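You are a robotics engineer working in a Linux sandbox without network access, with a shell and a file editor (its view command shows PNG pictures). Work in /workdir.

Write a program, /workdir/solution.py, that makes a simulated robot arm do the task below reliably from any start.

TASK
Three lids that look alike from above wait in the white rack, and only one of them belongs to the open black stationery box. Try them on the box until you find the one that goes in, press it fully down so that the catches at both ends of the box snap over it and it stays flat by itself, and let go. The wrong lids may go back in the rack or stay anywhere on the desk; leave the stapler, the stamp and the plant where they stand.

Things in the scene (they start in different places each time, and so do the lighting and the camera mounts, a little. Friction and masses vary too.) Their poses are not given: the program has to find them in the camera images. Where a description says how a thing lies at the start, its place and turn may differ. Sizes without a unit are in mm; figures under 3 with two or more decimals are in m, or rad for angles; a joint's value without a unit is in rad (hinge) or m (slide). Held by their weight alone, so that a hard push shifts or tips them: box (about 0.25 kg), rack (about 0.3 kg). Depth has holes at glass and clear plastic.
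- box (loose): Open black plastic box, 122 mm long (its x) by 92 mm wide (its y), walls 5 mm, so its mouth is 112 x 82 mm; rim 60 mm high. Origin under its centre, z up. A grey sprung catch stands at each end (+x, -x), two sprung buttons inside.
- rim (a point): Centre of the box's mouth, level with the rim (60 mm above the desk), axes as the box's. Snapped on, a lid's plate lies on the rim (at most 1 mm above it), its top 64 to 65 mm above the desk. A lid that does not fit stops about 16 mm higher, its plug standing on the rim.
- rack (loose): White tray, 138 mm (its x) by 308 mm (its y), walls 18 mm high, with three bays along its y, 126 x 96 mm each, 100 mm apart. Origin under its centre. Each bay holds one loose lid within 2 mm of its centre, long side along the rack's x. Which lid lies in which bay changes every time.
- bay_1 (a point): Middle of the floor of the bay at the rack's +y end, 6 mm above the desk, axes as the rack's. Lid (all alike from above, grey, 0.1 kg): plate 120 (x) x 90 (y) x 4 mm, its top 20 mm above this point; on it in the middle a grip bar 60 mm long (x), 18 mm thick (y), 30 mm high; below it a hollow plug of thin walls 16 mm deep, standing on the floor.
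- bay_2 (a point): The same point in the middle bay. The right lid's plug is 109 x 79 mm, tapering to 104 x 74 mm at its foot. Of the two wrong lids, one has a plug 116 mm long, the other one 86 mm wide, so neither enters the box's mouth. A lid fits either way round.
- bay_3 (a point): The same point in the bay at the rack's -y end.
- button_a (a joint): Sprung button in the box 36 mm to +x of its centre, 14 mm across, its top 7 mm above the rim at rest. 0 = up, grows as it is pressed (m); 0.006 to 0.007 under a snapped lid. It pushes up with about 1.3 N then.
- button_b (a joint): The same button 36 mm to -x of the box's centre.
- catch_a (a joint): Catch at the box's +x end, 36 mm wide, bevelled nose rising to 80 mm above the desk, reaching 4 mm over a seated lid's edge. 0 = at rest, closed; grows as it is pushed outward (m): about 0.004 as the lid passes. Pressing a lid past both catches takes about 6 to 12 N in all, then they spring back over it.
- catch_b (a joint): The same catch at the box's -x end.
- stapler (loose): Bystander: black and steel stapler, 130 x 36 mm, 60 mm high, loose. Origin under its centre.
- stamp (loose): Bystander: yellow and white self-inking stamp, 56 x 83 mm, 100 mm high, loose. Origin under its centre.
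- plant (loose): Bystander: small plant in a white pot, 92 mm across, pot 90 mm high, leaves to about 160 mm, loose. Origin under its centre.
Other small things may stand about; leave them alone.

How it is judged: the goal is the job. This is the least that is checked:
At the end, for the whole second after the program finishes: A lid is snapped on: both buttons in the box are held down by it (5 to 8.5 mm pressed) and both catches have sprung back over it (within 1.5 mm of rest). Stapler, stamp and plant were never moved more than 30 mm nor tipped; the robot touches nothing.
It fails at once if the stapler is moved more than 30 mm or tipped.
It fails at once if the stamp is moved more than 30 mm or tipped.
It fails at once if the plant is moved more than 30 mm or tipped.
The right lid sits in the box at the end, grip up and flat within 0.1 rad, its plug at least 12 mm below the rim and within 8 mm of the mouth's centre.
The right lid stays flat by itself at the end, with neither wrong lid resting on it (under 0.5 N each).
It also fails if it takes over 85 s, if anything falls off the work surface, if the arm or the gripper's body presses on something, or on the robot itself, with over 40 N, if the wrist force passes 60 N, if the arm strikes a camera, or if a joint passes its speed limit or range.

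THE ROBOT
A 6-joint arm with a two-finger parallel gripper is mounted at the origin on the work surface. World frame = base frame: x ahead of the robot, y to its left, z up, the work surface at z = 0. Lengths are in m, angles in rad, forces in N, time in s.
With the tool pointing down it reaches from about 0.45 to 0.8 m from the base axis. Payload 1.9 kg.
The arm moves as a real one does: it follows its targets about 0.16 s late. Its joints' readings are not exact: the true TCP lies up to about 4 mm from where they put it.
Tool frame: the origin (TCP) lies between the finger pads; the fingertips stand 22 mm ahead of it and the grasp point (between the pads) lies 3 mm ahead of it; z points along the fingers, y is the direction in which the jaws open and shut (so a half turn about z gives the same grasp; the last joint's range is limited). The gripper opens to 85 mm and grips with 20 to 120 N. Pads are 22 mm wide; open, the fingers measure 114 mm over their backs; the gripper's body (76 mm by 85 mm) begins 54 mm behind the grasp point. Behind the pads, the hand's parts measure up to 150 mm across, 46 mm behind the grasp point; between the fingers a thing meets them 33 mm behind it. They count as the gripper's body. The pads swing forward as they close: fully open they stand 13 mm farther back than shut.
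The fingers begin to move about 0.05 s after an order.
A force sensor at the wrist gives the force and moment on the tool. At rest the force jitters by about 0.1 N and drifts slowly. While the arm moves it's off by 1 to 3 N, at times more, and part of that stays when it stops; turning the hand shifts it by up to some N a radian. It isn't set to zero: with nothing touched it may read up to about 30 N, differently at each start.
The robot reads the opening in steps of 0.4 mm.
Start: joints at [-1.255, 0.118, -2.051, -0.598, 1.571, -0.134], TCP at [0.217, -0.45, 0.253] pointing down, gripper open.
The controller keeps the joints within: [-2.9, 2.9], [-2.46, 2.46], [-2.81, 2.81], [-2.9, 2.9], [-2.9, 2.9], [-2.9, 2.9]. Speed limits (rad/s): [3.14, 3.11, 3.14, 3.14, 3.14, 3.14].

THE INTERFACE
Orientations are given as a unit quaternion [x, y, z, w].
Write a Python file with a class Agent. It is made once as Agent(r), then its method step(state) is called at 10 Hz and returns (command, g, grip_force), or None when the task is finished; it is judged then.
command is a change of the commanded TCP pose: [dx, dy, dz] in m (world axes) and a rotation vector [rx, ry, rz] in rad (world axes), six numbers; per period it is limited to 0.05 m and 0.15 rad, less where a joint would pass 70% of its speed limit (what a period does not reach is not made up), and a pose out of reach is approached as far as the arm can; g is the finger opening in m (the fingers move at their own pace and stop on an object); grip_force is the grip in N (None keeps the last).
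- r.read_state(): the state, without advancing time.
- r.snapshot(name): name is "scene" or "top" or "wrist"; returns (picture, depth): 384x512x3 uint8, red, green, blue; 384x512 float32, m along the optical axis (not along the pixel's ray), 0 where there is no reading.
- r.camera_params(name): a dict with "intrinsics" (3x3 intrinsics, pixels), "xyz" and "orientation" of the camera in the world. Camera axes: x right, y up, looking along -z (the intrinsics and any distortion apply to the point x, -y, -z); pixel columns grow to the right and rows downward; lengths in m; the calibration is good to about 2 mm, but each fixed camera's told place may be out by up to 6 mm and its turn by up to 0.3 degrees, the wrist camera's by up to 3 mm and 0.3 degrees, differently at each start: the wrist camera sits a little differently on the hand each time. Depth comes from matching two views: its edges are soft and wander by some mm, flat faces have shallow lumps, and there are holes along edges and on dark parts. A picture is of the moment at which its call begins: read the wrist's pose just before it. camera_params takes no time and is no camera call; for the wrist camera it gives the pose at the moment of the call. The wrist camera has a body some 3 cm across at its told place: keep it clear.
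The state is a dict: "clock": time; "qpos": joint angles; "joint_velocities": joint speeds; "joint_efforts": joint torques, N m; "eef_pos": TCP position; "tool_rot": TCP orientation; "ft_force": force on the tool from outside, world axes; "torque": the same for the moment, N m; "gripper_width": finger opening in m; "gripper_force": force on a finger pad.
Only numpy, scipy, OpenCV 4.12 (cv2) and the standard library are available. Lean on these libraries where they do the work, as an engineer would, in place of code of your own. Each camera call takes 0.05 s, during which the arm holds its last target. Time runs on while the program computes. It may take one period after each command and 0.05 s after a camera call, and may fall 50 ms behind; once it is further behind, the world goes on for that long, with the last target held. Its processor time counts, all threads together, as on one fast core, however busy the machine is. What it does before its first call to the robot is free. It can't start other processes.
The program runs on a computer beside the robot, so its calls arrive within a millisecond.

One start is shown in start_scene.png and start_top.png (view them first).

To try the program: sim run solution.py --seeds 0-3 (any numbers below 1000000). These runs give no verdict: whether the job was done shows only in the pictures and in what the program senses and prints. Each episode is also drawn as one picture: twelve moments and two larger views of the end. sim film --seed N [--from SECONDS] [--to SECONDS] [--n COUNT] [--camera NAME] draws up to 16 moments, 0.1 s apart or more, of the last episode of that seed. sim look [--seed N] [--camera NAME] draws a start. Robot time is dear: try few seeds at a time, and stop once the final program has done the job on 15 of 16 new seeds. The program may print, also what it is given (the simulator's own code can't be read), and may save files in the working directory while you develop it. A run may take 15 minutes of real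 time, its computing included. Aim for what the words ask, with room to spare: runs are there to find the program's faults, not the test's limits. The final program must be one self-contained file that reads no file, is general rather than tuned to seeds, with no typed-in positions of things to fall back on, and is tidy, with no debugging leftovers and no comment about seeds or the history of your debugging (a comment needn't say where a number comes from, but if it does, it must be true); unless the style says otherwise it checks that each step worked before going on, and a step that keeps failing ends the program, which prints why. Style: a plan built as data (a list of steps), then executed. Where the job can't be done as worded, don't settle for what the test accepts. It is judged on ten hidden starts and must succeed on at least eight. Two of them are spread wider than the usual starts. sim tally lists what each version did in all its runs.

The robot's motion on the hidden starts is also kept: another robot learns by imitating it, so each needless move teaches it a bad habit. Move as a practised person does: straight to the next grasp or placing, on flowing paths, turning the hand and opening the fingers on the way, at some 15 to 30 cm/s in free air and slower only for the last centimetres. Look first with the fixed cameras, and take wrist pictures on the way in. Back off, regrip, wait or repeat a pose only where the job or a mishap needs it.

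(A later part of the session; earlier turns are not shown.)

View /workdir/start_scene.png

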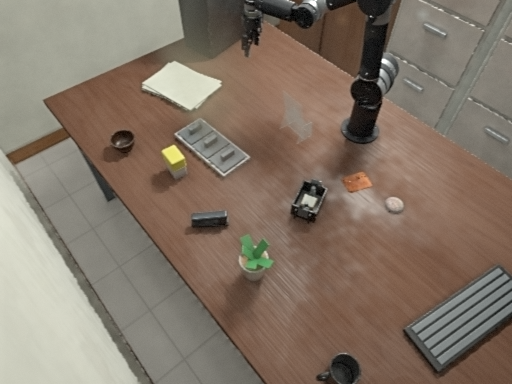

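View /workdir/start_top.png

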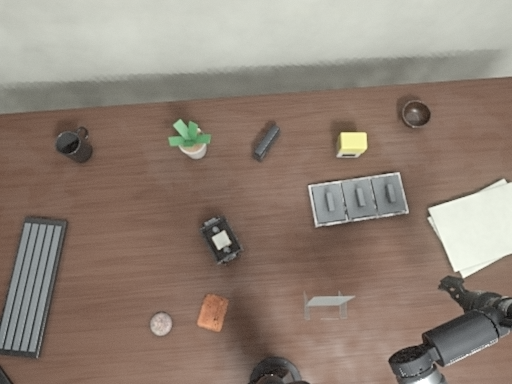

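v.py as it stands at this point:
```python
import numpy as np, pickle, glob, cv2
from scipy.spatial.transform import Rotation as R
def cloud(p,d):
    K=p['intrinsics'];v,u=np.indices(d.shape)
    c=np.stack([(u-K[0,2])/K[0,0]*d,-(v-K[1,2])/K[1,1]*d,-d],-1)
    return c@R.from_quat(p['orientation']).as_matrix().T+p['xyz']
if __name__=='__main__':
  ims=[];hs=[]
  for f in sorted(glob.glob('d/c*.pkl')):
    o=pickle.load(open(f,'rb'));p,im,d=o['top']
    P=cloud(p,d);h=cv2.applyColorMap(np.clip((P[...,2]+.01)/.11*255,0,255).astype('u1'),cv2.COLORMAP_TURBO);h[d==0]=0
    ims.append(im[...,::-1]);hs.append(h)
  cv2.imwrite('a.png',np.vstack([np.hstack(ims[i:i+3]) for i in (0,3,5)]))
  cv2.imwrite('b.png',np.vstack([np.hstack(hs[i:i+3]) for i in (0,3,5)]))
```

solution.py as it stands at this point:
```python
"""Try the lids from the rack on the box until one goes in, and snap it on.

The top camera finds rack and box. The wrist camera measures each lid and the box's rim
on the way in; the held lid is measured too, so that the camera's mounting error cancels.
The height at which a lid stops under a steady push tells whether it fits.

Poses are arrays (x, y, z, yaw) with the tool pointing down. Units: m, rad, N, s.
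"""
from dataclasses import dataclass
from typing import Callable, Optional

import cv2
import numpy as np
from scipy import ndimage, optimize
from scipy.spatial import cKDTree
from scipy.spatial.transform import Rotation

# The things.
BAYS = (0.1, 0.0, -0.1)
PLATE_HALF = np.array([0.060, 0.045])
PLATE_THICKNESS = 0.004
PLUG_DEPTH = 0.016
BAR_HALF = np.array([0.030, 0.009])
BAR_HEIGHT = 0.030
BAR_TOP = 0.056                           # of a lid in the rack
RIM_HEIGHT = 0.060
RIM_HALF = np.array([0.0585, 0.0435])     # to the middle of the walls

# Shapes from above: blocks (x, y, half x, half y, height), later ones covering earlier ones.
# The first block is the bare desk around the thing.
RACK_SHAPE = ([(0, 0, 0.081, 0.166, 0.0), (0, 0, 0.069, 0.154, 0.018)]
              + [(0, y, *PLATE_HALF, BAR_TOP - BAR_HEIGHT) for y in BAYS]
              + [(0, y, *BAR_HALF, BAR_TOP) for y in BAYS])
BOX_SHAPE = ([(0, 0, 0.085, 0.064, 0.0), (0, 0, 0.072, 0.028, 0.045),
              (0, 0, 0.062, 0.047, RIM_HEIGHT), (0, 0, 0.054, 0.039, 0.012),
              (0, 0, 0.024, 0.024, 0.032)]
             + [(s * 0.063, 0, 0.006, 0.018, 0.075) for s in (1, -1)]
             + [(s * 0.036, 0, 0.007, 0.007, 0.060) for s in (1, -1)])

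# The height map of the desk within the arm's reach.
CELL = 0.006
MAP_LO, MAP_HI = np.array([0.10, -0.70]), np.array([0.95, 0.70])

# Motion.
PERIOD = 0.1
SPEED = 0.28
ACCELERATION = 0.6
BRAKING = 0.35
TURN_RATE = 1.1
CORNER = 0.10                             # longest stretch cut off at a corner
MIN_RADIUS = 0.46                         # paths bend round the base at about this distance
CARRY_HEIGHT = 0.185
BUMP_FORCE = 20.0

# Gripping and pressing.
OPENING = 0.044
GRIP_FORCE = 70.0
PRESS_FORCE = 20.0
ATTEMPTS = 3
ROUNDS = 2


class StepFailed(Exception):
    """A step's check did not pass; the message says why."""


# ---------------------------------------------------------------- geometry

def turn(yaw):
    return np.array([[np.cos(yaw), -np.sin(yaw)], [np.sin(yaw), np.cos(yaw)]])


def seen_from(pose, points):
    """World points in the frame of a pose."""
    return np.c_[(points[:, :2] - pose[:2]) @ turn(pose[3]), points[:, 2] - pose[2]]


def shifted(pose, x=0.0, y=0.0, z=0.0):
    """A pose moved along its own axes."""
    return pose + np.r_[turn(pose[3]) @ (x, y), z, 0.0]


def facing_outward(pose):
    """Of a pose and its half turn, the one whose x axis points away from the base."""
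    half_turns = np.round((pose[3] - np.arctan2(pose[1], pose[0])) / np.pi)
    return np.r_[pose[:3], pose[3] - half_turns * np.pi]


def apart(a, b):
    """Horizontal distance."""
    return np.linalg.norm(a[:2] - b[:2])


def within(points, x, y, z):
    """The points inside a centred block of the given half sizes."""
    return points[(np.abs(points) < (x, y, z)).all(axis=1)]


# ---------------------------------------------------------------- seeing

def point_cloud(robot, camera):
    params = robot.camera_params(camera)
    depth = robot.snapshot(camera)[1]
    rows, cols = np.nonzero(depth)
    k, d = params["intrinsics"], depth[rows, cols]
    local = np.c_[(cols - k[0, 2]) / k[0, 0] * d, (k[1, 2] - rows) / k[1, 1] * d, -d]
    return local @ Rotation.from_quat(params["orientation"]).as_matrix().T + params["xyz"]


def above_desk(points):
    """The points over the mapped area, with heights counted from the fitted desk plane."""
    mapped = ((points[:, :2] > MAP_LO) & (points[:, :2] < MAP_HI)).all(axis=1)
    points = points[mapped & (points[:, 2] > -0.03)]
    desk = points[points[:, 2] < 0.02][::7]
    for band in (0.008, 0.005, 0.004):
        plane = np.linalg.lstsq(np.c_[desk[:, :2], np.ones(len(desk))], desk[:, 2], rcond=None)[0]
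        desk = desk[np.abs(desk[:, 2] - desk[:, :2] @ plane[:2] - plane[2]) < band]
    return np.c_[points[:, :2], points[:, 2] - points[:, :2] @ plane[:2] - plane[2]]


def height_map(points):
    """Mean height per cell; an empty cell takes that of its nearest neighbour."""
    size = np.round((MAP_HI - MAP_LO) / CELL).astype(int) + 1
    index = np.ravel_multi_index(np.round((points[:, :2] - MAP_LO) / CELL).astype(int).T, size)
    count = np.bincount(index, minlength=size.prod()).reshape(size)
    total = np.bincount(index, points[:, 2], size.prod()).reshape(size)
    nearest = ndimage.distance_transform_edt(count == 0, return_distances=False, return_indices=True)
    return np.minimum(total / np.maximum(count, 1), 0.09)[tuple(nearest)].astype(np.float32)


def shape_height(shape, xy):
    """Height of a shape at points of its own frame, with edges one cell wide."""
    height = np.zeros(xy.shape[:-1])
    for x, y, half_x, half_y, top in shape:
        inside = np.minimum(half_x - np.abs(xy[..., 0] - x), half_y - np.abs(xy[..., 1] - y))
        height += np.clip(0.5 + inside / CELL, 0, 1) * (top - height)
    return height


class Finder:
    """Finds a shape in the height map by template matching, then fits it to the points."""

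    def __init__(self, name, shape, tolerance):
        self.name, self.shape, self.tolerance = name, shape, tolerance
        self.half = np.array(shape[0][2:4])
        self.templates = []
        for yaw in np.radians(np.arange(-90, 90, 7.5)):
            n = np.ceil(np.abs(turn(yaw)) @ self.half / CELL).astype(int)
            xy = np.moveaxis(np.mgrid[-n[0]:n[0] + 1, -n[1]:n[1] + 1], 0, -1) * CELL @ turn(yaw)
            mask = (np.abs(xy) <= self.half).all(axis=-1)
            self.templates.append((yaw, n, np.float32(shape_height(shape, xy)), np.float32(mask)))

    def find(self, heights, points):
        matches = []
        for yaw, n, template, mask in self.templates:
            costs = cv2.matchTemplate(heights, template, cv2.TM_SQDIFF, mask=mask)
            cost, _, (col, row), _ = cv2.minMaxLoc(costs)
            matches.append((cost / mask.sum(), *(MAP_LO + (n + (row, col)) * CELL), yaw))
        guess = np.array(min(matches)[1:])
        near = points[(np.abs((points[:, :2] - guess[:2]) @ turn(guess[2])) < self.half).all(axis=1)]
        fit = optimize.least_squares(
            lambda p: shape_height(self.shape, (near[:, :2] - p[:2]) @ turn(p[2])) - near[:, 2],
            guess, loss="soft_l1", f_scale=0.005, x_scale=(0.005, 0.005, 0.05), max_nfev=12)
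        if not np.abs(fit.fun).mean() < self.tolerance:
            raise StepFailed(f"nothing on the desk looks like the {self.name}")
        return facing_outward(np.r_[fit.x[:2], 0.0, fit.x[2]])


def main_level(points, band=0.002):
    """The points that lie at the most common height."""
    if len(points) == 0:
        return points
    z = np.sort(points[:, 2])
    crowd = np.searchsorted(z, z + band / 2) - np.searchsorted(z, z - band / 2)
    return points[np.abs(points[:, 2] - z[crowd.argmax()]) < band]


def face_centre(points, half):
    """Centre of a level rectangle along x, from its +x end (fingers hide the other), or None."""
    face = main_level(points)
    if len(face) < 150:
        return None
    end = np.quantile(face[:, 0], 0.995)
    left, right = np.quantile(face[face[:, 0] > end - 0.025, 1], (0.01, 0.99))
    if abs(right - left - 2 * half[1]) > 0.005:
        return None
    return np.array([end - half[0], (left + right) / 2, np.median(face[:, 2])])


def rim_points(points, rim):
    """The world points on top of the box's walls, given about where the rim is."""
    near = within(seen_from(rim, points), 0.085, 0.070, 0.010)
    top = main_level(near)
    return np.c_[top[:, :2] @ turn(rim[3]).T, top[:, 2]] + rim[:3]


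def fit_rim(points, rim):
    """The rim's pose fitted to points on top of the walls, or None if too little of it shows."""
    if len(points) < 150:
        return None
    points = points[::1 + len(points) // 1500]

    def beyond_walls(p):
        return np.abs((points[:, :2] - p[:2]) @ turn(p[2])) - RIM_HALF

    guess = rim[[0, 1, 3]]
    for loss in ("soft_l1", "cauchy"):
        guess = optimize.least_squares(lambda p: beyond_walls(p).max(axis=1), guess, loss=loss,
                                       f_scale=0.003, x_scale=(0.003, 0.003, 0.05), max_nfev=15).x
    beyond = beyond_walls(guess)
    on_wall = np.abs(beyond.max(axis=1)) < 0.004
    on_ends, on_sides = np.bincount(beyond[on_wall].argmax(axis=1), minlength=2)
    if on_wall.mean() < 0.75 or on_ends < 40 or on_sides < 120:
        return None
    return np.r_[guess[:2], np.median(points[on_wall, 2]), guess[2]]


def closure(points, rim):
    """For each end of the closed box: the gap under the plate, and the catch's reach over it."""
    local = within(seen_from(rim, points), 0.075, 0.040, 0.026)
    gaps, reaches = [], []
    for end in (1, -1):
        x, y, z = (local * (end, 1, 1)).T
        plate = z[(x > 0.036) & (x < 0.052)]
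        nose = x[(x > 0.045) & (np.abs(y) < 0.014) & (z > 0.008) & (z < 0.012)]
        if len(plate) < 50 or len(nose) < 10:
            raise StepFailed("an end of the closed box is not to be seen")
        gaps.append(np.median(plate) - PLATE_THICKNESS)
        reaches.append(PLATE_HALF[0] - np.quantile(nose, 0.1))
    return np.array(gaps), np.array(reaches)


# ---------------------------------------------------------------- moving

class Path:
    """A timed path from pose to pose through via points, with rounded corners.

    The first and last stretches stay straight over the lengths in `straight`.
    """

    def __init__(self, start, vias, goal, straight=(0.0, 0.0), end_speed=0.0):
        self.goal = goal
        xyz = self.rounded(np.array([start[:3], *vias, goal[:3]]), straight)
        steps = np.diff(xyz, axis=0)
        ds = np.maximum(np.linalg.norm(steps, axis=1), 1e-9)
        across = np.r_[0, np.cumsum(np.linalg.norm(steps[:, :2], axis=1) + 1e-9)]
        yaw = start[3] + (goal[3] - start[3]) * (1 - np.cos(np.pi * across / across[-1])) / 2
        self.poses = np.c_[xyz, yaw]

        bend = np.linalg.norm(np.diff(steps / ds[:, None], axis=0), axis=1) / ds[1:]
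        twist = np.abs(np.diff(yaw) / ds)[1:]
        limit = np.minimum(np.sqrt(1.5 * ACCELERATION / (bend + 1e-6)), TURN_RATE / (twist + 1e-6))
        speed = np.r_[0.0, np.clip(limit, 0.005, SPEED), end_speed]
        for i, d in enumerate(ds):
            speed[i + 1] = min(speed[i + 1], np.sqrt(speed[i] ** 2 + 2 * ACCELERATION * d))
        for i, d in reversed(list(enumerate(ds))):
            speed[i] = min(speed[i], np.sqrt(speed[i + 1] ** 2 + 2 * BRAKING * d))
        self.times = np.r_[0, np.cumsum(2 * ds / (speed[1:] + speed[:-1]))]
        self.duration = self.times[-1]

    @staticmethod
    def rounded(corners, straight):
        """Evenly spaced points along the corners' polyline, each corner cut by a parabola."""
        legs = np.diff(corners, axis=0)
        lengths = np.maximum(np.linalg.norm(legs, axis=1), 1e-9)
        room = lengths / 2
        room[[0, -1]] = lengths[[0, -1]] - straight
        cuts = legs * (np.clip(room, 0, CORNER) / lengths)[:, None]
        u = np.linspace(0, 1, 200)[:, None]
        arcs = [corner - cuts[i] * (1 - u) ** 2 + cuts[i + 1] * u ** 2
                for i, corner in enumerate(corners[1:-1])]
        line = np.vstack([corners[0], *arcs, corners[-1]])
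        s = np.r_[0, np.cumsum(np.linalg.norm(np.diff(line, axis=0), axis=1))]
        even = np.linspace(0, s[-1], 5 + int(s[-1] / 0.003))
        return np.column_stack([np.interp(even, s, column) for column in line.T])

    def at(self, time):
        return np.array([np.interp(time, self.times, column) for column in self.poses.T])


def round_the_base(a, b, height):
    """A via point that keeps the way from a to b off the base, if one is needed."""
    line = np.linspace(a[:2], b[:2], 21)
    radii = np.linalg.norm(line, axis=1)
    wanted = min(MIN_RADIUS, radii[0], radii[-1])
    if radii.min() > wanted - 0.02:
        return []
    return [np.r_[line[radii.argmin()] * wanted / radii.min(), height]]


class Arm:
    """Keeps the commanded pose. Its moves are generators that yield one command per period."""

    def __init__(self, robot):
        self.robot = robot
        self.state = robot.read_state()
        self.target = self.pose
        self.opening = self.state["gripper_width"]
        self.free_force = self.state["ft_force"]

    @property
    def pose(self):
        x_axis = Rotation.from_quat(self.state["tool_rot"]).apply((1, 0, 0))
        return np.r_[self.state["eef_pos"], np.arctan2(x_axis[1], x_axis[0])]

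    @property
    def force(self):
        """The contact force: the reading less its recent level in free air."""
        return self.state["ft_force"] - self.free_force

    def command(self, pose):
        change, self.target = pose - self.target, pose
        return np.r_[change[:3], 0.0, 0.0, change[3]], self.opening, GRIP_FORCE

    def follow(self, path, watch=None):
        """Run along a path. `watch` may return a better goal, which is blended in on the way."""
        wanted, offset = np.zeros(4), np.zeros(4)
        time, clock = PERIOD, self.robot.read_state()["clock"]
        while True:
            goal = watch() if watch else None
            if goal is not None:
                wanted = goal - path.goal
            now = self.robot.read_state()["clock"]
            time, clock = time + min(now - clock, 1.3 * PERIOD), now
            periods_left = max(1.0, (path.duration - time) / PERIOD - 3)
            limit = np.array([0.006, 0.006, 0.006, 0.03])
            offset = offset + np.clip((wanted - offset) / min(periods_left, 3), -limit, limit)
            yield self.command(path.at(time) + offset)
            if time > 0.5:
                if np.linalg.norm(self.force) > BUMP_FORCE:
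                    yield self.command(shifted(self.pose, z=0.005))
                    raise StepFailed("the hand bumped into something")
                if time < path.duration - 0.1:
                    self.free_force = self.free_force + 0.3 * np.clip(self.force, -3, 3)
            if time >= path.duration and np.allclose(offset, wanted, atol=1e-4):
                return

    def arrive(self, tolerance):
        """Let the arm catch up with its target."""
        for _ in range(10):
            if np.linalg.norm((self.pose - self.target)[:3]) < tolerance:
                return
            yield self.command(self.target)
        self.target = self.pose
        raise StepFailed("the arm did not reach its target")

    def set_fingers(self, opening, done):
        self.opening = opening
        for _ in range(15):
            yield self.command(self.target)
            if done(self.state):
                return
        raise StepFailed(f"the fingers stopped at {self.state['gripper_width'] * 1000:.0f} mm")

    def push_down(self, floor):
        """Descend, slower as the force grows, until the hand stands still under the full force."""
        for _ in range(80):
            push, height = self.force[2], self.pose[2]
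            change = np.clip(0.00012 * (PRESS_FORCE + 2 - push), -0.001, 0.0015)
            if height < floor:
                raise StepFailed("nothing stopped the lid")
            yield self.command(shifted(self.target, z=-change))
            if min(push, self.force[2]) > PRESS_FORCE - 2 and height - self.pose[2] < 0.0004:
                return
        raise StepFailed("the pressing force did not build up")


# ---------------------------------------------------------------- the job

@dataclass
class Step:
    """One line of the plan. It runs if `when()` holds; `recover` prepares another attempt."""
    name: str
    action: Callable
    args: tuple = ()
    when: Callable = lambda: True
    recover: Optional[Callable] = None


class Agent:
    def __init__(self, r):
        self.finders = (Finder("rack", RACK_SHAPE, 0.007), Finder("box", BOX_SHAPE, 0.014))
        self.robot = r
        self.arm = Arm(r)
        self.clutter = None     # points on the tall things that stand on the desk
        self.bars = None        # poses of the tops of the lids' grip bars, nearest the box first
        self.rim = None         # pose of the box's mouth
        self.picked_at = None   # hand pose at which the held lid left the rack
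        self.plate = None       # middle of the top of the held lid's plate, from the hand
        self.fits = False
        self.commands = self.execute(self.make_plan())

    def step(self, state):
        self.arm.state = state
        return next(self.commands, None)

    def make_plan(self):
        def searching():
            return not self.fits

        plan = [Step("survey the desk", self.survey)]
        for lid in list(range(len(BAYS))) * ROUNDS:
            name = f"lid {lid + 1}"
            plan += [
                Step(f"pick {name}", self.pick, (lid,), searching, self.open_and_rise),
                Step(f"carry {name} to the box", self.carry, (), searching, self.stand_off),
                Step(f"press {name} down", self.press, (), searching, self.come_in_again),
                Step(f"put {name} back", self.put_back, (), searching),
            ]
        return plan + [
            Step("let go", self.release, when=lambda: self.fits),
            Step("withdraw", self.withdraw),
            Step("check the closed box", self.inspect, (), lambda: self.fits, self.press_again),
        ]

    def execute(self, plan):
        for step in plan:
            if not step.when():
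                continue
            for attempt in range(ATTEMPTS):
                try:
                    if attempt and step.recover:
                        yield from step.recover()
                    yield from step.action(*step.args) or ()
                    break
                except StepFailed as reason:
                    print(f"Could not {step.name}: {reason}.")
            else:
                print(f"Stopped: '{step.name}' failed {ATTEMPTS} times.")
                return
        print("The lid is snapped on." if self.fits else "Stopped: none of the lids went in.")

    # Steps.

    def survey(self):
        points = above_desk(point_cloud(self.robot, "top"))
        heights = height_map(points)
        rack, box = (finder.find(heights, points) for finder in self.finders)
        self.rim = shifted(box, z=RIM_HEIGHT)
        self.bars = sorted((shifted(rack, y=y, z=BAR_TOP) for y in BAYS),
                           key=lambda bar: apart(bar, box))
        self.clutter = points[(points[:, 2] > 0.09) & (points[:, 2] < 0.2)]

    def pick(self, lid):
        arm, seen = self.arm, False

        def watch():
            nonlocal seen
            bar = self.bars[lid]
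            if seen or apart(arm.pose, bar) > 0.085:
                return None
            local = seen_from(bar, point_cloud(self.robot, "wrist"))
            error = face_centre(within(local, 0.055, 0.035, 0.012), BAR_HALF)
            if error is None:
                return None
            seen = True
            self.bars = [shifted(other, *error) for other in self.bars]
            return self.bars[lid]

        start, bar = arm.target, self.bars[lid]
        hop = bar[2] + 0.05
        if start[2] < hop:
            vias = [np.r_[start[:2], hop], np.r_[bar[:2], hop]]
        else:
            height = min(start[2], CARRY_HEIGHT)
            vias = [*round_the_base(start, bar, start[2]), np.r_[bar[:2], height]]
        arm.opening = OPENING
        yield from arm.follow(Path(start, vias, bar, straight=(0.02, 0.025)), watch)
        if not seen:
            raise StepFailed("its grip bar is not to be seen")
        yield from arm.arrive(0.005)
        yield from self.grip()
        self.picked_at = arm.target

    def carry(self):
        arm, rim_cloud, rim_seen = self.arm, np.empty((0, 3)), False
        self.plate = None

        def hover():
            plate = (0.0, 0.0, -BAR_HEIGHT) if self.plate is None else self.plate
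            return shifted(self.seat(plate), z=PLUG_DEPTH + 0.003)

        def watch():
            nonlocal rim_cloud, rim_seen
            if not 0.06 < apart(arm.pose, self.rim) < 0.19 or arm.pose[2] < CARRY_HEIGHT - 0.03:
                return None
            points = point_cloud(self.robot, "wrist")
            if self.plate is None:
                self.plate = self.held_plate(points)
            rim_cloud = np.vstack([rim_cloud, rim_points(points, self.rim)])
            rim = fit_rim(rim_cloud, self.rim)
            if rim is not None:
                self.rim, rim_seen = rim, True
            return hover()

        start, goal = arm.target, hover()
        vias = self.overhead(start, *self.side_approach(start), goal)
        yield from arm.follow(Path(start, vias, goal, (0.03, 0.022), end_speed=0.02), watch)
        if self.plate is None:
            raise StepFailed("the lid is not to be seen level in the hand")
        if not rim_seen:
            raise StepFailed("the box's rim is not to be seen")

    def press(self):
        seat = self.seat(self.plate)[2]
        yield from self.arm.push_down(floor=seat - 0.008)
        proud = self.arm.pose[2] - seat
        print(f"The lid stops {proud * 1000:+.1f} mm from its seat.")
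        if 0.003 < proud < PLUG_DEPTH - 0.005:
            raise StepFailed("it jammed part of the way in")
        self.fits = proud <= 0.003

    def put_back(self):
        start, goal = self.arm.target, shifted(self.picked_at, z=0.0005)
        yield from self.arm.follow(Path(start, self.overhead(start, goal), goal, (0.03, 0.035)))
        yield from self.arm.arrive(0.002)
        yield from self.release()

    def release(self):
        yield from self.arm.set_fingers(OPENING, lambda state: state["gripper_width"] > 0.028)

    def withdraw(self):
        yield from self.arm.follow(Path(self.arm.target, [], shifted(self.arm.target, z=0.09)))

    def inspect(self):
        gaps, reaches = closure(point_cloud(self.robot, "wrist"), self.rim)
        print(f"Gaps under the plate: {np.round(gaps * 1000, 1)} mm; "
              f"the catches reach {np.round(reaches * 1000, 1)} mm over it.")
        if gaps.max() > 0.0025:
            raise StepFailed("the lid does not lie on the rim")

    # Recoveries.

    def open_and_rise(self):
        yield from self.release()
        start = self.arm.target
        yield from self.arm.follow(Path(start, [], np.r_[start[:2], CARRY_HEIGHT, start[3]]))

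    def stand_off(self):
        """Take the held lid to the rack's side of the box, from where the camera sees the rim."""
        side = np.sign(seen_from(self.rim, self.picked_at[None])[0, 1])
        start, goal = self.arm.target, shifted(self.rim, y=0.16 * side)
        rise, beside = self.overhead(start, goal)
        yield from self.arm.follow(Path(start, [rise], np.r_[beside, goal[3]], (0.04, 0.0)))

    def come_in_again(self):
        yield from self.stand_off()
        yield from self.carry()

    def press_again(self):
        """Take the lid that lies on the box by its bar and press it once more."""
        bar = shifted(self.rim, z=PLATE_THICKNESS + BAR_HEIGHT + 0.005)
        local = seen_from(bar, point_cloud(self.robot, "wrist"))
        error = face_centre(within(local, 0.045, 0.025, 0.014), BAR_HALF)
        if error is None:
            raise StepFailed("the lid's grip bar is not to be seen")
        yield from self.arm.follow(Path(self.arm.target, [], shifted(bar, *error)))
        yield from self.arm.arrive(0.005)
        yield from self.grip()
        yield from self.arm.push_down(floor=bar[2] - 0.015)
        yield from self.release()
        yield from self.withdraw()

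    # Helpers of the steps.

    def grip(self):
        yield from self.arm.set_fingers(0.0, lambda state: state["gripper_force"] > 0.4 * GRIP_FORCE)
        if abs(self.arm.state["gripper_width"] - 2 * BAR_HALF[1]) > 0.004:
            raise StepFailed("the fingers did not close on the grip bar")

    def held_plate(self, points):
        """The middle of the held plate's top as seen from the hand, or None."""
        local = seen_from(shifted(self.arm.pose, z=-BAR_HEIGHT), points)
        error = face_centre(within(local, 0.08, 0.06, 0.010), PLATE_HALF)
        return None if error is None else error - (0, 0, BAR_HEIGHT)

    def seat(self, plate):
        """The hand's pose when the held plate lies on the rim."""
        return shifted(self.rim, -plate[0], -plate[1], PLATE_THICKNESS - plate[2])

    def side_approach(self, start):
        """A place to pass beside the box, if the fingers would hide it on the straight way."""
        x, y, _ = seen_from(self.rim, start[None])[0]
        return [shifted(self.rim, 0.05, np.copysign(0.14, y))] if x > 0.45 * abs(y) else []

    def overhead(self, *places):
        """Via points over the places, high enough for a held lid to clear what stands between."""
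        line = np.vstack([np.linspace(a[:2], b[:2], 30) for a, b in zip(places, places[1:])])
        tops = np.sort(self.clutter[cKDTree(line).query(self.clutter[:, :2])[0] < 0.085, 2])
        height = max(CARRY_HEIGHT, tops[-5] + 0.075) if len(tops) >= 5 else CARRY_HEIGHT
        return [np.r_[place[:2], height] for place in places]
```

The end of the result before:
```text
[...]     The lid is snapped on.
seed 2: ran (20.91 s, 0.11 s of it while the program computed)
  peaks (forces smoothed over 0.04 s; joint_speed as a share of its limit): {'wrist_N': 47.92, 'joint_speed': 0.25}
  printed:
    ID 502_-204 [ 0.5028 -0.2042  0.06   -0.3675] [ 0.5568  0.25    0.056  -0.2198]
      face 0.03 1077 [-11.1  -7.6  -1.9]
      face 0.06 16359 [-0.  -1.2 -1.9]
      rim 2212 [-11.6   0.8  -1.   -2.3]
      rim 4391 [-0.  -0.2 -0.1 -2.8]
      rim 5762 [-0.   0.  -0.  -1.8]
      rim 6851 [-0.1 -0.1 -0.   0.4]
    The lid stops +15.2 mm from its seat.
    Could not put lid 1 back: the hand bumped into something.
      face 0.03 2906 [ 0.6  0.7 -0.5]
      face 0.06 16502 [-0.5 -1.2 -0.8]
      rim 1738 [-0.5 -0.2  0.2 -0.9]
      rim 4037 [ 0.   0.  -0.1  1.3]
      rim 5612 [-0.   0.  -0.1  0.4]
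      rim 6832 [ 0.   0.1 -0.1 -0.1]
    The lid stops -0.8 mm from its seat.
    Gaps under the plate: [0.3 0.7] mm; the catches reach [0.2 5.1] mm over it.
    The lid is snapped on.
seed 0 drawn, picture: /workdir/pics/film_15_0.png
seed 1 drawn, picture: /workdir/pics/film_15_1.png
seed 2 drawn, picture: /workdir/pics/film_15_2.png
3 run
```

```bash
cd /workdir; cat > tr.py <<'E'
import pickle,sys,numpy as np
np.set_printoptions(precision=1,suppress=True,linewidth=170)
tr,last,rim=pickle.load(open('d/r%s.pkl'%sys.argv[1],'rb'))
for r in tr:
    if (np.hypot(*(r[5:7]-rim[:2]))<.03 and r[7]<.135) or np.linalg.norm(r[9:12])>6 or len(sys.argv)>2:
        print('%.2f cmdz %.1f z %.1f'%(r[0],r[3]*1e3,r[7]*1e3),'xyerr',(r[5:7]-r[1:3])*1e3,'F',r[9:12],'%.1f %.0f'%(r[12]*1e3,r[13]))
E
python3 tr.py 502_-204
```

View /workdir/pics/film_15_2.png

```text
4.11 cmdz 66.1 z 55.9 xyerr [0.4 0.4] F [-0.7  0.6  7.1] 16.4 72
6.41 cmdz 113.7 z 125.8 xyerr [0.9 1.9] F [-0.1 -0.3 -0.5] 16.4 70
6.51 cmdz 112.2 z 119.3 xyerr [0.8 1.6] F [0.3 0.  0.1] 16.4 71
6.61 cmdz 110.7 z 116.0 xyerr [0.6 1. ] F [ 0.2 -0.3 -0.5] 16.4 71
6.71 cmdz 109.2 z 114.5 xyerr [0.6 0.4] F [0.4 0.3 0.1] 16.4 71
6.81 cmdz 107.7 z 112.8 xyerr [0.4 0. ] F [0.8 0.1 0.7] 16.4 71
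6.91 cmdz 106.2 z 111.0 xyerr [ 0.3 -0.2] F [-0.5  0.5  1.2] 16.4 71
7.01 cmdz 104.9 z 110.0 xyerr [ 0.6 -0.4] F [-2.6  1.9 11.2] 16.4 72
7.11 cmdz 104.9 z 109.9 xyerr [ 1.5 -0.9] F [-5.3  3.3 21.4] 16.4 73
7.21 cmdz 107.9 z 109.9 xyerr [ 2.2 -1.3] F [-7.4  4.3 29.1] 16.4 75
7.31 cmdz 116.9 z 109.9 xyerr [ 2.5 -1.5] F [-7.7  4.6 30.3] 16.4 75
7.41 cmdz 131.9 z 110.0 xyerr [ 2.3 -1.4] F [ 3.9 -1.7 15.5] 16.4 73
7.51 cmdz 150.4 z 111.1 xyerr [-1.  -2.5] F [ 1.5 -0.1 -1.5] 16.4 70
7.61 cmdz 165.3 z 120.3 xyerr [ -3.8 -12.5] F [ 0.7 -0.2  0.8] 16.4 70
9.61 cmdz 71.7 z 66.7 xyerr [0. 0.] F [-7.8  2.9 39. ] 16.4 77
9.71 cmdz 74.8 z 65.8 xyerr [2.5 0.5] F [-10.5   1.6  50.5] 16.4 84
16.56 cmdz 112.7 z 132.9 xyerr [3.  2.4] F [ 0.1 -0.6 -0.5] 16.4 69
16.66 cmdz 111.2 z 123.9 xyerr [2.8 2.1] F [ 0.5  0.6 -0.8] 16.4 69
16.76 cmdz 109.7 z 117.9 xyerr [2.2 1.6] F [-0.6  0.1  0. ] 16.4 69
16.86 cmdz 108.2 z 114.3 xyerr [1.4 0.9] F [-0.1  0.2 -0.1] 16.4 69
16.96 cmdz 106.7 z 112.3 xyerr [1.  0.3] F [0.1 0.8 0. ] 16.4 69
17.06 cmdz 105.2 z 110.4 xyerr [ 0.6 -0. ] F [-0.4  1.1  0.9] 16.4 69
17.16 cmdz 103.7 z 108.6 xyerr [ 0.4 -0.2] F [-1.3  0.8  1. ] 16.4 69
17.26 cmdz 102.2 z 106.8 xyerr [ 0.2 -0.2] F [-0.7  1.2  1.9] 16.4 69
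17.36 cmdz 100.7 z 105.6 xyerr [ 0.5 -0.4] F [-0.4  1.2  3.5] 16.4 70
17.46 cmdz 99.2 z 104.1 xyerr [ 0.5 -0.4] F [-0.3  0.6  3.4] 16.4 70
17.56 cmdz 97.7 z 102.5 xyerr [ 0.4 -0.4] F [0.  0.9 4.9] 16.4 70
17.66 cmdz 96.2 z 100.9 xyerr [ 0.4 -0.4] F [-0.4  0.4  5.2] 16.4 70
17.76 cmdz 94.7 z 99.4 xyerr [ 0.4 -0.4] F [-0.2  0.7  6.2] 16.4 70
17.86 cmdz 93.2 z 97.8 xyerr [ 0.3 -0.4] F [-0.3  0.7  3.8] 16.4 70
17.96 cmdz 91.7 z 95.8 xyerr [-0.  -0.2] F [0.3 0.2 3.5] 16.4 70
18.06 cmdz 90.2 z 94.1 xyerr [-0.2 -0.1] F [-1.7  1.  -1.6] 16.4 69
18.16 cmdz 89.2 z 93.0 xyerr [ 0.1 -0.2] F [-3.1  2.5 14.1] 16.8 71
18.26 cmdz 89.2 z 93.0 xyerr [ 0.9 -0.7] F [-5.   3.7 21.6] 16.8 72
18.36 cmdz 89.2 z 92.9 xyerr [ 1.5 -1. ] F [-7.3  4.5 28.6] 16.8 73
18.46 cmdz 89.2 z 91.9 xyerr [ 1.2 -0.8] F [0.4 0.8 2.5] 22.5 0
18.56 cmdz 92.2 z 89.9 xyerr [ 0.3 -0.3] F [0.  0.9 0.6] 37.5 0
18.66 cmdz 101.2 z 89.7 xyerr [ 0.2 -0.3] F [0.2 0.7 1.2] 43.9 0
18.76 cmdz 116.2 z 89.0 xyerr [-1.   0.4] F [-0.   1.   0.4] 43.9 0
18.86 cmdz 135.0 z 94.0 xyerr [-2.3  1.2] F [ 0.5  1.1 -0.1] 43.9 0
18.96 cmdz 150.8 z 106.0 xyerr [-2.5  1.3] F [0.6 1.5 0.3] 43.9 0
19.06 cmdz 163.2 z 122.6 xyerr [-2.  1.] F [-0.4  0.4  0.6] 43.9 0
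```

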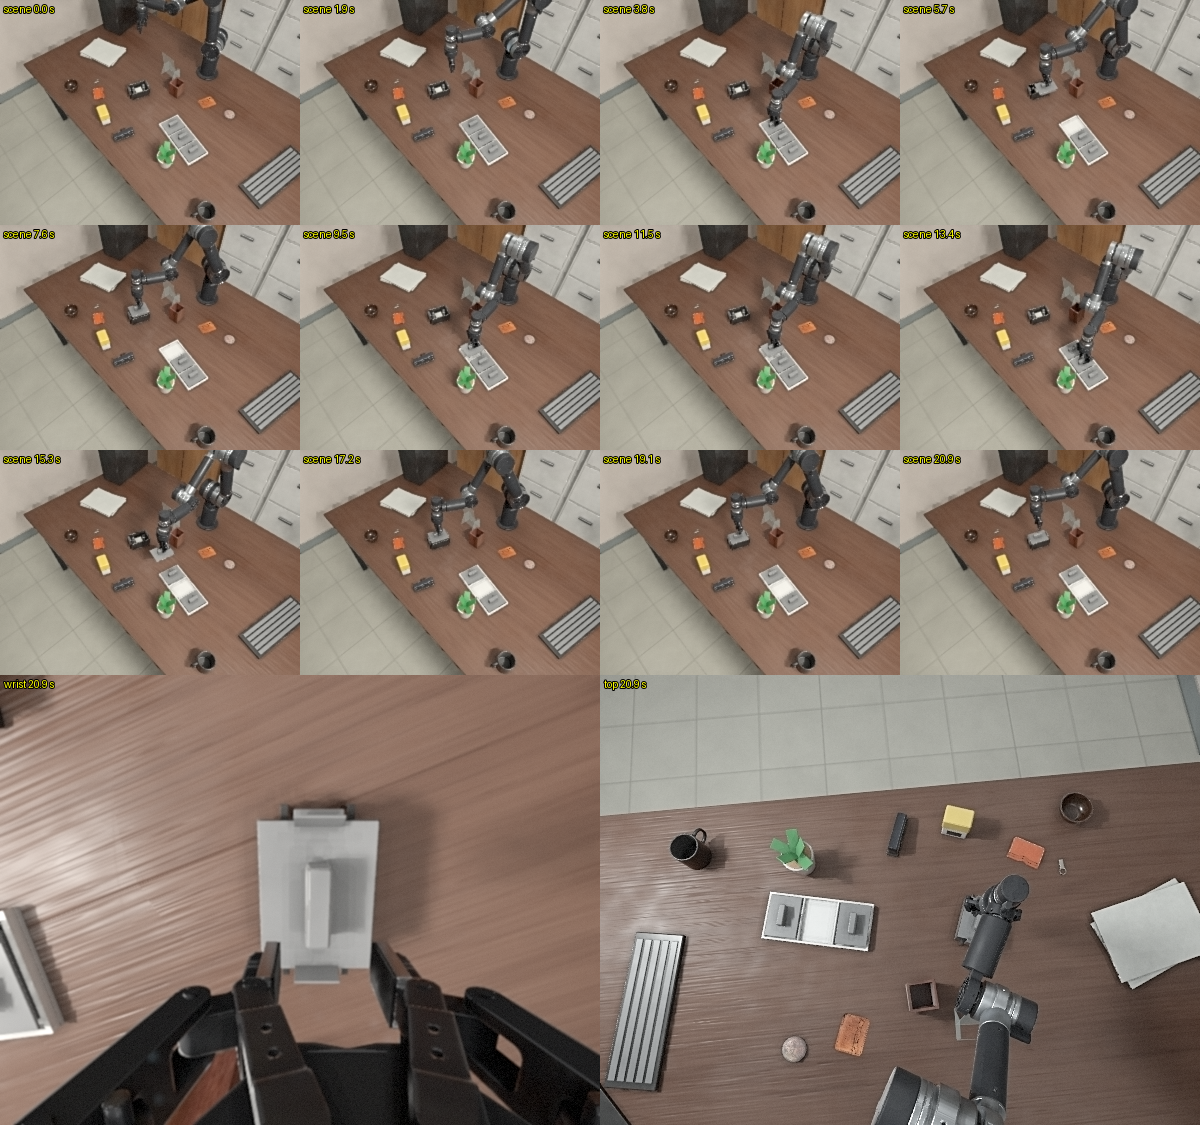

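```bash
cd /workdir; python3 - <<'E'
import pickle,numpy as np
np.set_printoptions(precision=1,suppress=True,linewidth=170)
for id,w in (('502_-204',((3.0,4.9),(8.8,12.2))),('566_-296',((8.8,10.6),))):
  tr,last,rim=pickle.load(open('d/r%s.pkl'%id,'rb'))
  for r in tr:
    if any(a<r[0]<b for a,b in w): print('%.2f'%r[0],r[1:5]*1e3,r[5:9]*1e3,r[9:12],'%.1f %.0f'%(r[12]*1e3,r[13]))
E
sim film --seed 2 --from 3.6 --to 11.1 --n 16 --camera wrist
```

```text
3.01 [ 525.3  147.5  104.9 -219.8] [ 523.8  127.7  163.6 -223.4] [-0.1 -0.4  0.7] 43.9 0
3.11 [ 523.4  147.6   87.6 -219.8] [ 526.8  139.6  141.8 -219.5] [0.9 0.5 0.3] 43.9 0
3.21 [ 522.5  147.3   73.9 -219.8] [ 526.4  145.5  119.7 -218.3] [-0.  -0.9 -0.2] 43.9 0
3.31 [ 522.5  147.3   63.9 -219.8] [ 524.8  147.5  100.5 -218.2] [ 0.5 -0.9  0.1] 43.9 0
3.41 [ 522.5  147.3   57.4 -219.8] [ 523.5  147.8   84.8 -218.5] [-0.3  0.4  0.2] 43.9 0
3.51 [ 522.5  147.3   54.9 -219.8] [ 522.9  147.8   72.9 -218.8] [0.5 0.3 0.4] 43.9 0
3.61 [ 522.5  147.3   54.1 -219.8] [ 522.9  147.8   64.4 -218.8] [-0.4 -0.4 -0.1] 43.9 0
3.71 [ 522.5  147.3   54.1 -219.8] [ 522.7  147.7   59.  -218.8] [-0.2 -0.2 -0.1] 43.9 0
3.81 [ 522.5  147.3   54.1 -219.8] [ 522.6  147.7   56.5 -218.8] [-0.2  0.3 -0.2] 38.2 0
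3.91 [ 522.5  147.3   54.1 -219.8] [ 522.6  147.7   55.7 -218.8] [-0.1 -0.1  0. ] 23.2 0
4.01 [ 522.5  147.3   57.1 -219.8] [ 522.9  147.8   55.9 -218.8] [0.2 0.1 3.1] 16.4 71
4.11 [ 522.5  147.3   66.1 -219.8] [ 522.9  147.8   55.9 -218.8] [-0.7  0.6  7.1] 16.4 72
4.21 [ 522.5  147.3   81.1 -219.8] [ 522.7  147.7   56.1 -218.8] [ 0.   0.2 -1. ] 16.4 71
4.31 [ 522.5  146.5  102.1 -219.8] [ 521.6  147.6   60.4 -218.8] [ 0.1 -0.2 -2.2] 16.4 70
4.41 [ 522.2  141.3  128.2 -219.9] [ 521.3  147.5   72.6 -218.9] [-1.2 -0.3 -1.8] 16.4 71
4.51 [ 521.5  129.1  152.2 -220.8] [ 519.7  147.3   89.3 -218.9] [-1.8  0.7 -0.8] 16.4 71
4.61 [ 520.5  110.6  169.5 -223.7] [ 519.3  144.8  111.9 -218.4] [ 0.1 -0.6 -0.2] 16.4 71
4.71 [ 519.1   85.6  180.4 -230.8] [ 519.7  136.5  136.9 -217.6] [-0.1 -0.3  0.5] 16.4 71
4.81 [ 517.5   58.   184.7 -242.1] [ 519.5  121.6  158.  -219.3] [ 0.7  1.6 -1. ] 16.4 71
8.81 [ 520.7  127.   156.4 -221.1] [ 515.1   62.4  182.7 -244.7] [-0.1 -0.3  1.4] 16.4 70
8.91 [ 521.9  139.7  135.  -220. ] [ 517.    88.7  175.6 -234.2] [-0.9  0.7  0.9] 16.4 70
9.01 [ 522.4  145.5  113.7 -219.8] [ 519.4  111.1  163.6 -227.3] [-1.   0.9  0.5] 16.4 70
9.11 [ 522.5  147.2   95.2 -219.8] [ 521.2  127.5  145.8 -223.7] [ 0.  -0.1 -0.3] 16.4 70
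9.21 [ 522.5  147.3   80.1 -219.8] [ 523.7  137.4  126.4 -222.3] [ 1.4  0.3 -1.3] 16.4 70
9.31 [ 522.5  147.3   68.5 -219.8] [ 523.9  141.9  106.5 -222.2] [ 0.4 -0.1  0.1] 16.4 70
9.41 [ 522.5  147.3   60.4 -219.8] [ 523.5  143.3   89.3 -222.5] [-0.1  0.5  0.2] 16.4 70
9.51 [ 522.5  147.3   56.5 -219.8] [ 523.4  143.5   75.7 -222.9] [-0.4 -1.1 -0.6] 16.4 70
9.61 [ 524.1  143.8   71.7 -223. ] [ 524.1  143.8   66.7 -223. ] [-7.8  2.9 39. ] 16.4 77
9.71 [ 524.1  143.8   74.8 -223. ] [ 526.6  144.3   65.8 -223.1] [-10.5   1.6  50.5] 16.4 84
9.81 [ 524.1  143.8   83.8 -223. ] [ 525.4  143.7   67.8 -223.4] [ 2.2 -0.4  5.5] 16.4 71
9.91 [ 524.1  143.8   98.8 -223. ] [ 523.3  143.5   70.8 -223.5] [-0.  -0.6 -0.1] 16.4 71
10.01 [ 524.1  143.8  119.4 -223. ] [ 522.2  143.5   77.4 -222.6] [-0.6  0.4  0.4] 16.4 71
10.11 [ 524.   143.9  139.  -223. ] [ 521.6  143.4   89.  -222.7] [ 0.2 -0.7 -0.6] 16.4 71
10.21 [ 523.9  144.1  155.1 -223. ] [ 521.9  143.4  106.3 -222.7] [-0.3 -0.4 -0.1] 16.4 71
10.31 [ 523.8  144.3  167.7 -222.9] [ 522.6  143.5  126.2 -222.6] [ 0.5 -0.3 -0. ] 16.4 71
10.41 [ 523.7  144.6  176.7 -222.6] [ 523.   143.6  144.4 -222.7] [-0.3 -0.   0.5] 16.4 71
10.51 [ 523.6  145.   182.2 -222.2] [ 523.   143.6  158.9 -222.7] [0.2 0.3 0.5] 16.4 71
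10.61 [ 523.1  146.1  181.8 -220.6] [ 523.   143.6  169.9 -222.6] [ 0.2 -0.2 -0.2] 16.4 71
10.71 [ 522.9  146.6  172.7 -220.1] [ 523.   143.6  177.3 -222.6] [0.3 0.7 0.2] 16.4 71
10.81 [ 522.7  146.9  157.6 -219.9] [ 523.4  143.8  180.4 -222.6] [0.3 0.3 0.8] 16.4 71
10.91 [ 522.6  147.2  136.4 -219.8] [ 524.7  144.2  178.9 -222.3] [-0.2 -0.5  0.7] 16.4 71
11.01 [ 522.6  147.3  114.2 -219.8] [ 525.7  144.9  168.6 -222. ] [-0.  -0.1  0.5] 16.4 71
11.11 [ 522.5  147.3   95.6 -219.8] [ 525.3  145.3  150.2 -221.5] [-1.5  0.4  0. ] 16.4 71
11.21 [ 522.5  147.3   80.4 -219.8] [ 525.   145.4  128.7 -221.5] [ 0.7 -0.3 -0.1] 16.4 71
11.31 [ 522.5  147.3   68.7 -219.8] [ 524.5  145.4  108.1 -221.5] [-0.3 -0.2 -0.6] 16.4 71
11.41 [ 522.5  147.3   60.5 -219.8] [ 524.3  145.4   90.8 -221.5] [ 0.5 -0.2 -0.2] 16.4 71
11.51 [ 522.5  147.3   56.5 -219.8] [ 524.1  145.4   77.1 -221.5] [-0.   0.4 -0.7] 16.4 71
11.61 [ 522.5  147.3   54.6 -219.8] [ 524.   145.4   67.  -221.6] [-0.1  0.5 -1.1] 16.4 71
11.71 [ 522.5  147.3   54.6 -219.8] [ 523.7  145.7   60.6 -221.6] [ 0.1  0.3 -0.4] 16.4 71
11.81 [ 522.5  147.3   54.6 -219.8] [ 523.3  146.3   57.3 -220.8] [ 0.3 -0.3 -0.1] 16.4 71
11.91 [ 522.5  147.3   54.6 -219.8] [ 523.1  146.8   56.1 -220.1] [ 0.2  0.3 -0.3] 16.4 71
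12.01 [ 522.5  147.3   54.6 -219.8] [ 523.1  147.    56.  -219.8] [ 0.  -0.   1.1] 22.5 0
12.11 [ 522.5  147.3   57.7 -219.8] [ 523.1  147.2   56.  -219.7] [0.1 0.2 0.7] 37.1 0
8.90 [584.4  64.1 123.7  84.3] [582.9  21.5 173.2  61.5] [-0.3 -0.3  0.1] 16.4 71
9.00 [584.6  67.4 103.8  84.4] [584.5  41.  157.5  74.3] [-0.4 -0.2  0.9] 16.4 71
9.10 [584.6  67.9  87.1  84.4] [585.3  53.9 137.3  80. ] [-0.7  0.3 -0.4] 16.4 71
9.20 [584.6  67.9  73.9  84.4] [585.3  60.6 116.3  81.7] [ 0.2 -0.4 -1. ] 16.4 71
9.30 [584.6  67.9  64.2  84.4] [585.2  63.1  97.7  81.9] [-0.2 -0.1 -0.8] 16.4 71
9.40 [584.6  67.9  58.   84.4] [585.1  63.7  82.5  81.6] [-0.6  0.   0.6] 16.4 71
9.50 [584.6  67.9  55.7  84.4] [585.   63.8  70.9  81.2] [-0.2  0.  -0.2] 16.4 71
9.60 [584.6  67.9  55.1  84.4] [585.   64.6  62.8  81. ] [ 1.3 -0.4  0.7] 16.4 71
9.70 [584.6  67.9  55.1  84.4] [584.9  65.7  58.3  82.4] [ 0.4  0.1 -0.3] 16.4 71
9.80 [584.6  67.9  55.1  84.4] [584.9  66.7  56.8  83.5] [ 0.4  0.3 -0.1] 16.4 71
9.90 [584.6  67.9  55.1  84.4] [585.   67.2  56.5  84.2] [ 0.2  0.3 -0.1] 16.4 71
10.00 [584.6  67.9  55.1  84.4] [585.   67.6  56.4  84.5] [0.5 0.1 1.1] 22.5 0
10.10 [584.6  67.9  58.1  84.4] [585.   67.7  56.3  84.6] [ 0.3 -0.1  1.2] 37.1 0
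10.20 [584.6  67.9  67.1  84.4] [585.   67.7  56.1  84.6] [ 0.4 -0.   1.2] 43.9 0
10.30 [584.6  68.6  81.6  84.4] [584.9  67.7  56.5  84.5] [ 0.6 -0.2  1.1] 43.9 0
10.40 [584.   75.9  93.9  84.4] [583.9  67.7  61.3  84.4] [-0.1  0.6  0.3] 43.9 0
10.50 [582.6  91.9 101.8  84.4] [583.7  68.4  73.3  84.1] [ 0.8 -0.7  1.9] 43.9 0
picture: /workdir/pics/part_0_2.png
```

```bash
cd /workdir; python3 - <<'E'
s=open('solution.py').read()
def rep(a,b,new):
    global s
    i=s.index(a); j=s.index(b,i); s=s[:i]+new+s[j:]
def sub(a,b):
    global s
    assert s.count(a)==1,a; s=s.replace(a,b)
sub("""# to the middle of the walls
""","""# to the middle of the box's walls
CATCH_SPAN = 0.125                        # between the ridges of the closed catches
BAY_WALL_HEIGHT = 0.018
BAY_DEPTH = 0.012
BAY_HALF = np.array([0.066, 0.050])       # to the middle of a bay's walls
""")
rep("def rim_points","# ---------------------------------------------------------------- moving",'''class Mouth:
    """A walled rectangular opening (the box, or a bay). Its pose is level with the walls' tops."""

    def __init__(self, pose, half):
        self.pose, self.half = pose, half
        self.wall_tops = np.empty((0, 3))
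        self.seen = False

    def refine(self, points):
        """Add one more view and fit the pose to the walls' tops, if enough of them shows."""
        top = main_level(within(seen_from(self.pose, points), *(self.half + 0.022), 0.010))
        top = np.c_[top[:, :2] @ turn(self.pose[3]).T, top[:, 2]] + self.pose[:3]
        self.wall_tops = np.vstack([self.wall_tops, top])
        if len(self.wall_tops) < 150:
            return
        sample = self.wall_tops[::1 + len(self.wall_tops) // 1500]

        def beyond_walls(p):
            return np.abs((sample[:, :2] - p[:2]) @ turn(p[2])) - self.half

        fit = self.pose[[0, 1, 3]]
        for loss in ("soft_l1", "cauchy"):
            fit = optimize.least_squares(lambda p: beyond_walls(p).max(axis=1), fit, loss=loss,
                                         f_scale=0.003, x_scale=(0.003, 0.003, 0.05), max_nfev=15).x
        beyond = beyond_walls(fit)
        on_wall = np.abs(beyond.max(axis=1)) < 0.004
        on_ends, on_sides = np.bincount(beyond[on_wall].argmax(axis=1), minlength=2)
        if on_wall.mean() > 0.65 and min(on_ends, on_sides) > 80:
            self.pose, self.seen = np.r_[fit[:2], np.median(sample[on_wall, 2]), fit[2]], True

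    def seat(self, plate):
        """The hand's pose that lays a held plate, centred, on the walls' tops."""
        return shifted(self.pose, -plate[0], -plate[1], PLATE_THICKNESS - plate[2])


def closure(points, rim):
    """Of the closed box: the widest gap under the plate, and how far the catches stand open."""
    local = within(seen_from(rim, points), 0.078, 0.040, 0.026)
    gaps, span = [], 0.0
    for end in (1, -1):
        x, y, z = (local * (end, 1, 1)).T
        plate = z[(x > 0.036) & (x < 0.052)]
        ridge = x[(x > 0.050) & (np.abs(y) < 0.014) & (z > 0.015)]
        if len(plate) < 50 or len(ridge) < 10:
            raise StepFailed("an end of the closed box is not to be seen")
        gaps.append(np.median(plate) - PLATE_THICKNESS)
        span += np.median(ridge)
    return max(gaps), span - CATCH_SPAN


''')
rep("    def push_down","# ---------------------------------------------------------------- the job",'''    def line_up(self):
        """Creep downward until the arm has made up its sideways lag."""
        for _ in range(8):
            if apart(self.pose, self.target) < 0.0025:
                return
            yield self.command(shifted(self.target, z=-0.0004))

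    def push_down(self, floor):
        """Descend, slower as the force grows, until the full force no longer moves the hand."""
        for _ in range(60):
            height = self.pose[2]
            if height < floor:
                raise StepFailed("nothing stopped the lid")
            change = np.clip(0.0001 * (PRESS_FORCE + 3 - self.force[2]), -0.001, 0.0013)
            yield self.command(shifted(self.target, z=-change))
            if self.force[2] > PRESS_FORCE and height - self.pose[2] < 0.0003:
                yield self.command(np.r_[self.target[:2], self.pose[2] - 0.001, self.target[3]])
                return
        raise StepFailed("the pressing force did not build up")


''')
sub("PRESS_FORCE = 20.0","PRESS_FORCE = 18.0")
rep("        self.rim = None ","        self.plate = None ",'''        self.box = None         # the box's mouth
''')
sub("self.rim = shifted(box, z=RIM_HEIGHT)","self.box = Mouth(shifted(box, z=RIM_HEIGHT), RIM_HALF)")
sub("        self.picked_at = arm.target\n","")
sub('self.put_back, (), searching)','self.put_back, (lid,), searching)')
rep("    def carry","    def release",'''    def carry(self):
        arm = self.arm
        box = self.box = Mouth(self.box.pose, RIM_HALF)   # the last try may have shifted the box
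        self.plate = None

        def hover():
            plate = (0.0, 0.0, -BAR_HEIGHT) if self.plate is None else self.plate
            return shifted(box.seat(plate), z=PLUG_DEPTH + 0.002)

        def watch():
            if self.shows_beside_lid(box):
                points = point_cloud(self.robot, "wrist")
                if self.plate is None:
                    self.plate = self.held_plate(points)
                box.refine(points)
            return hover()

        start, goal = arm.target, hover()
        vias = self.overhead(start, *self.side_approach(start), goal)
        yield from arm.follow(Path(start, vias, goal, (0.03, 0.03), end_speed=0.015), watch)
        if self.plate is None:
            raise StepFailed("the lid is not to be seen level in the hand")
        if not box.seen:
            raise StepFailed("the box's rim is not to be seen")
        yield from arm.line_up()

    def press(self):
        seat = self.box.seat(self.plate)[2]
        yield from self.arm.push_down(floor=seat - 0.008)
        proud = self.arm.pose[2] - seat
        print(f"The lid stops {proud * 1000:+.1f} mm from its seat.")
        if 0.004 < proud < PLUG_DEPTH - 0.005:
            raise StepFailed("it jammed part of the way in")
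        self.fits = proud <= 0.004

    def put_back(self, lid):
        arm = self.arm
        bay = Mouth(shifted(self.bars[lid], z=BAY_WALL_HEIGHT - BAR_TOP), BAY_HALF)
        wall_top, clearance = bay.pose[2], 0.003

        def hover():
            return shifted(bay.seat(self.plate), z=PLUG_DEPTH + clearance)

        def watch():
            if self.shows_beside_lid(bay):
                points = point_cloud(self.robot, "wrist")
                bay.refine(points[np.abs(points[:, 2] - wall_top) < 0.004])
            return hover()

        start, goal = arm.target, hover()
        vias = self.overhead(start, goal)
        yield from arm.follow(Path(start, vias, goal, (0.03, 0.03), end_speed=0.03), watch)
        yield from arm.line_up()
        for pose in np.linspace(arm.target, shifted(hover(), z=-BAY_DEPTH - clearance), 5)[1:]:
            yield arm.command(pose)
            if arm.force[2] > BUMP_FORCE / 2:
                raise StepFailed("it caught on the bay's wall")
        yield from arm.arrive(0.004)
        yield from self.release()

''')
rep("    def inspect","    # Recoveries",'''    def inspect(self):
        gap, spread = closure(point_cloud(self.robot, "wrist"), self.box.pose)
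        print(f"Gap under the plate {gap * 1000:.1f} mm, catches spread by {spread * 1000:.1f} mm.")
        if gap > 0.003:
            raise StepFailed("the lid does not lie on the rim")
        if spread > 0.0022:
            raise StepFailed("a catch has not sprung back")

''')
sub("seen_from(self.rim, self.picked_at[None])","seen_from(self.box.pose, self.bars[1][None])")
s=s.replace("self.rim","self.box.pose")
rep('''    def seat(self, plate):
        """The hand's pose when''',"    def side_approach",'''    def shows_beside_lid(self, mouth):
        """Whether the wrist camera now sees the mouth past the held lid."""
        pose = self.arm.pose
        return 0.08 < apart(pose, mouth.pose) < 0.19 and pose[2] > CARRY_HEIGHT - 0.03

''')
open('solution.py','w').write(s)
w=open('wrap.txt').read()
w=w.replace("_fr=fit_rim","_fr=Mouth.refine").replace("s.rim","s.box.pose")
i=w.index("def fit_rim");j=w.index("def face_centre")
w=w[:i]+'''def _ref(m,p):
    a=m.pose; _fr(m,p); print('  mouth',m.half[0],len(m.wall_tops),m.seen,np.round((m.pose-a)*1000,1))
Mouth.refine=_ref
'''+w[j:]
open('wrap.txt','w').write(w)
E
cat > t4.py <<'E'
from v import *; from solution import *
import solution as S
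np.set_printoptions(precision=4,suppress=True)
for f in glob.glob('d/r*.pkl'):
    tr,last,rim=pickle.load(open(f,'rb'));p,im,d=last['wrist'];print('closed',closure(cloud(p,d)[d>0],rim))
for k in (487,502):
    rack,box,tr=pickle.load(open(f'd/w{k}.pkl','rb'))
    log=[pickle.load(open(f,'rb')) for f in sorted(glob.glob(f'd/f{k}*'))]
    for i in (5,6,8,11):
        _,st,p,im,d=log[i];P=cloud(p,d)[d>0];m=Mouth(np.r_[box[:2],.06,box[2]],RIM_HALF);m.refine(P);print('open',m.pose,closure(P,m.pose)[1])
    for i in (42,43,44,45):
        _,st,p,im,d=log[i];P=cloud(p,d)[d>0];m=Mouth(np.r_[box[:2],.06,box[2]],RIM_HALF);m.refine(P)
        b=Mouth(np.r_[rack[:2]-.007,.0165,rack[2]],BAY_HALF);b.refine(P[abs(P[:,2]-.0165)<.004]);print(i,m.seen,m.pose,b.seen,b.pose,len(b.wall_tops))
# margin of the box template over the best match elsewhere
F=Finder('box',BOX_SHAPE,1)
for f in sorted(glob.glob('d/c*.pkl')):
    p,im,d=pickle.load(open(f,'rb'))['top'];P=above_desk(cloud(p,d)[d>0]);o=[]
    for _ in range(2):
        H=height_map(P);b=F.find(H,P);c=min(cv2.matchTemplate(H,t,cv2.TM_SQDIFF,mask=m).min()/m.sum() for y,n,t,m in F.templates)**.5
        L=within(seen_from(b,P),*F.half,1);o+=[b[:2],round(c,4),round(np.abs(shape_height(BOX_SHAPE,L[:,:2])-L[:,2]).mean(),4)];P[np.hypot(*(P[:,:2]-b[:2]).T)<.1,2]=0
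    print(*o)
E
python3 t4.py
```

```text
closed (np.float64(0.0014736905382734707), np.float64(-0.0003043329319271926))
closed (np.float64(0.0006657496195059433), np.float64(-0.001108091347875359))
closed (np.float64(0.001715424985363704), np.float64(-2.2750104670454796e-05))
open [0.4897 0.2601 0.0587 0.5887] -0.00032007944129568144
open [0.4895 0.2602 0.0588 0.5894] -0.000659839323537248
open [0.4895 0.2601 0.0587 0.5877] -0.000476821975718994
open [0.4896 0.2602 0.0587 0.5918] -0.0009665893160287625
42 True [0.4891 0.2593 0.0584 0.5877] True [ 0.5969 -0.1127  0.0165  0.2053] 2151
43 True [0.4889 0.2588 0.0584 0.5928] True [ 0.597  -0.1128  0.0166  0.2087] 2164
44 True [0.4892 0.259  0.0585 0.5929] True [ 0.597  -0.1111  0.0169  0.2183] 1125
45 True [0.4894 0.2592 0.0585 0.5932] False [ 0.5917 -0.1115  0.0165  0.1951] 527
open [ 0.4909 -0.2048  0.0584 -0.3736] -0.0013237171507770457
open [ 0.491  -0.2048  0.0583 -0.3732] -0.0011518508095086089
open [ 0.4912 -0.2045  0.0582 -0.3729] -0.0009113524321007205
open [ 0.4913 -0.2044  0.0582 -0.3754] -0.0008550979321580998
42 False [ 0.5021 -0.2036  0.06   -0.3572] True [ 0.5459  0.2451  0.0154 -0.2238] 2164
43 True [ 0.4911 -0.2033  0.0592 -0.3687] True [ 0.5459  0.2452  0.0151 -0.2292] 2029
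44 True [ 0.4913 -0.2036  0.0591 -0.3696] True [ 0.5457  0.244   0.0149 -0.2435] 1237
45 True [ 0.491  -0.2036  0.0589 -0.3784] False [ 0.5498  0.243   0.0165 -0.2198] 577
[0.5085 0.2138] 0.0138 0.0075 [ 0.4347 -0.6174] 0.0197 0.0157
[0.4878 0.2721] 0.0132 0.0077 [ 0.582  -0.0046] 0.0197 0.0145
[ 0.5661 -0.2973] 0.0123 0.0083 [0.5951 0.0691] 0.0196 0.0144
[ 0.5028 -0.2044] 0.0135 0.0077 [ 0.4349 -0.6123] 0.0196 0.0155
[ 0.5843 -0.1715] 0.0114 0.0074 [ 0.4228 -0.6107] 0.0197 0.0158
[ 0.4442 -0.1524] 0.0124 0.0077 [ 0.4292 -0.6124] 0.0195 0.0155
[0.4434 0.2792] 0.015 0.0081 [ 0.4291 -0.6123] 0.0197 0.0158
[0.4799 0.1532] 0.0128 0.0064 [ 0.4284 -0.6118] 0.0197 0.0156
```

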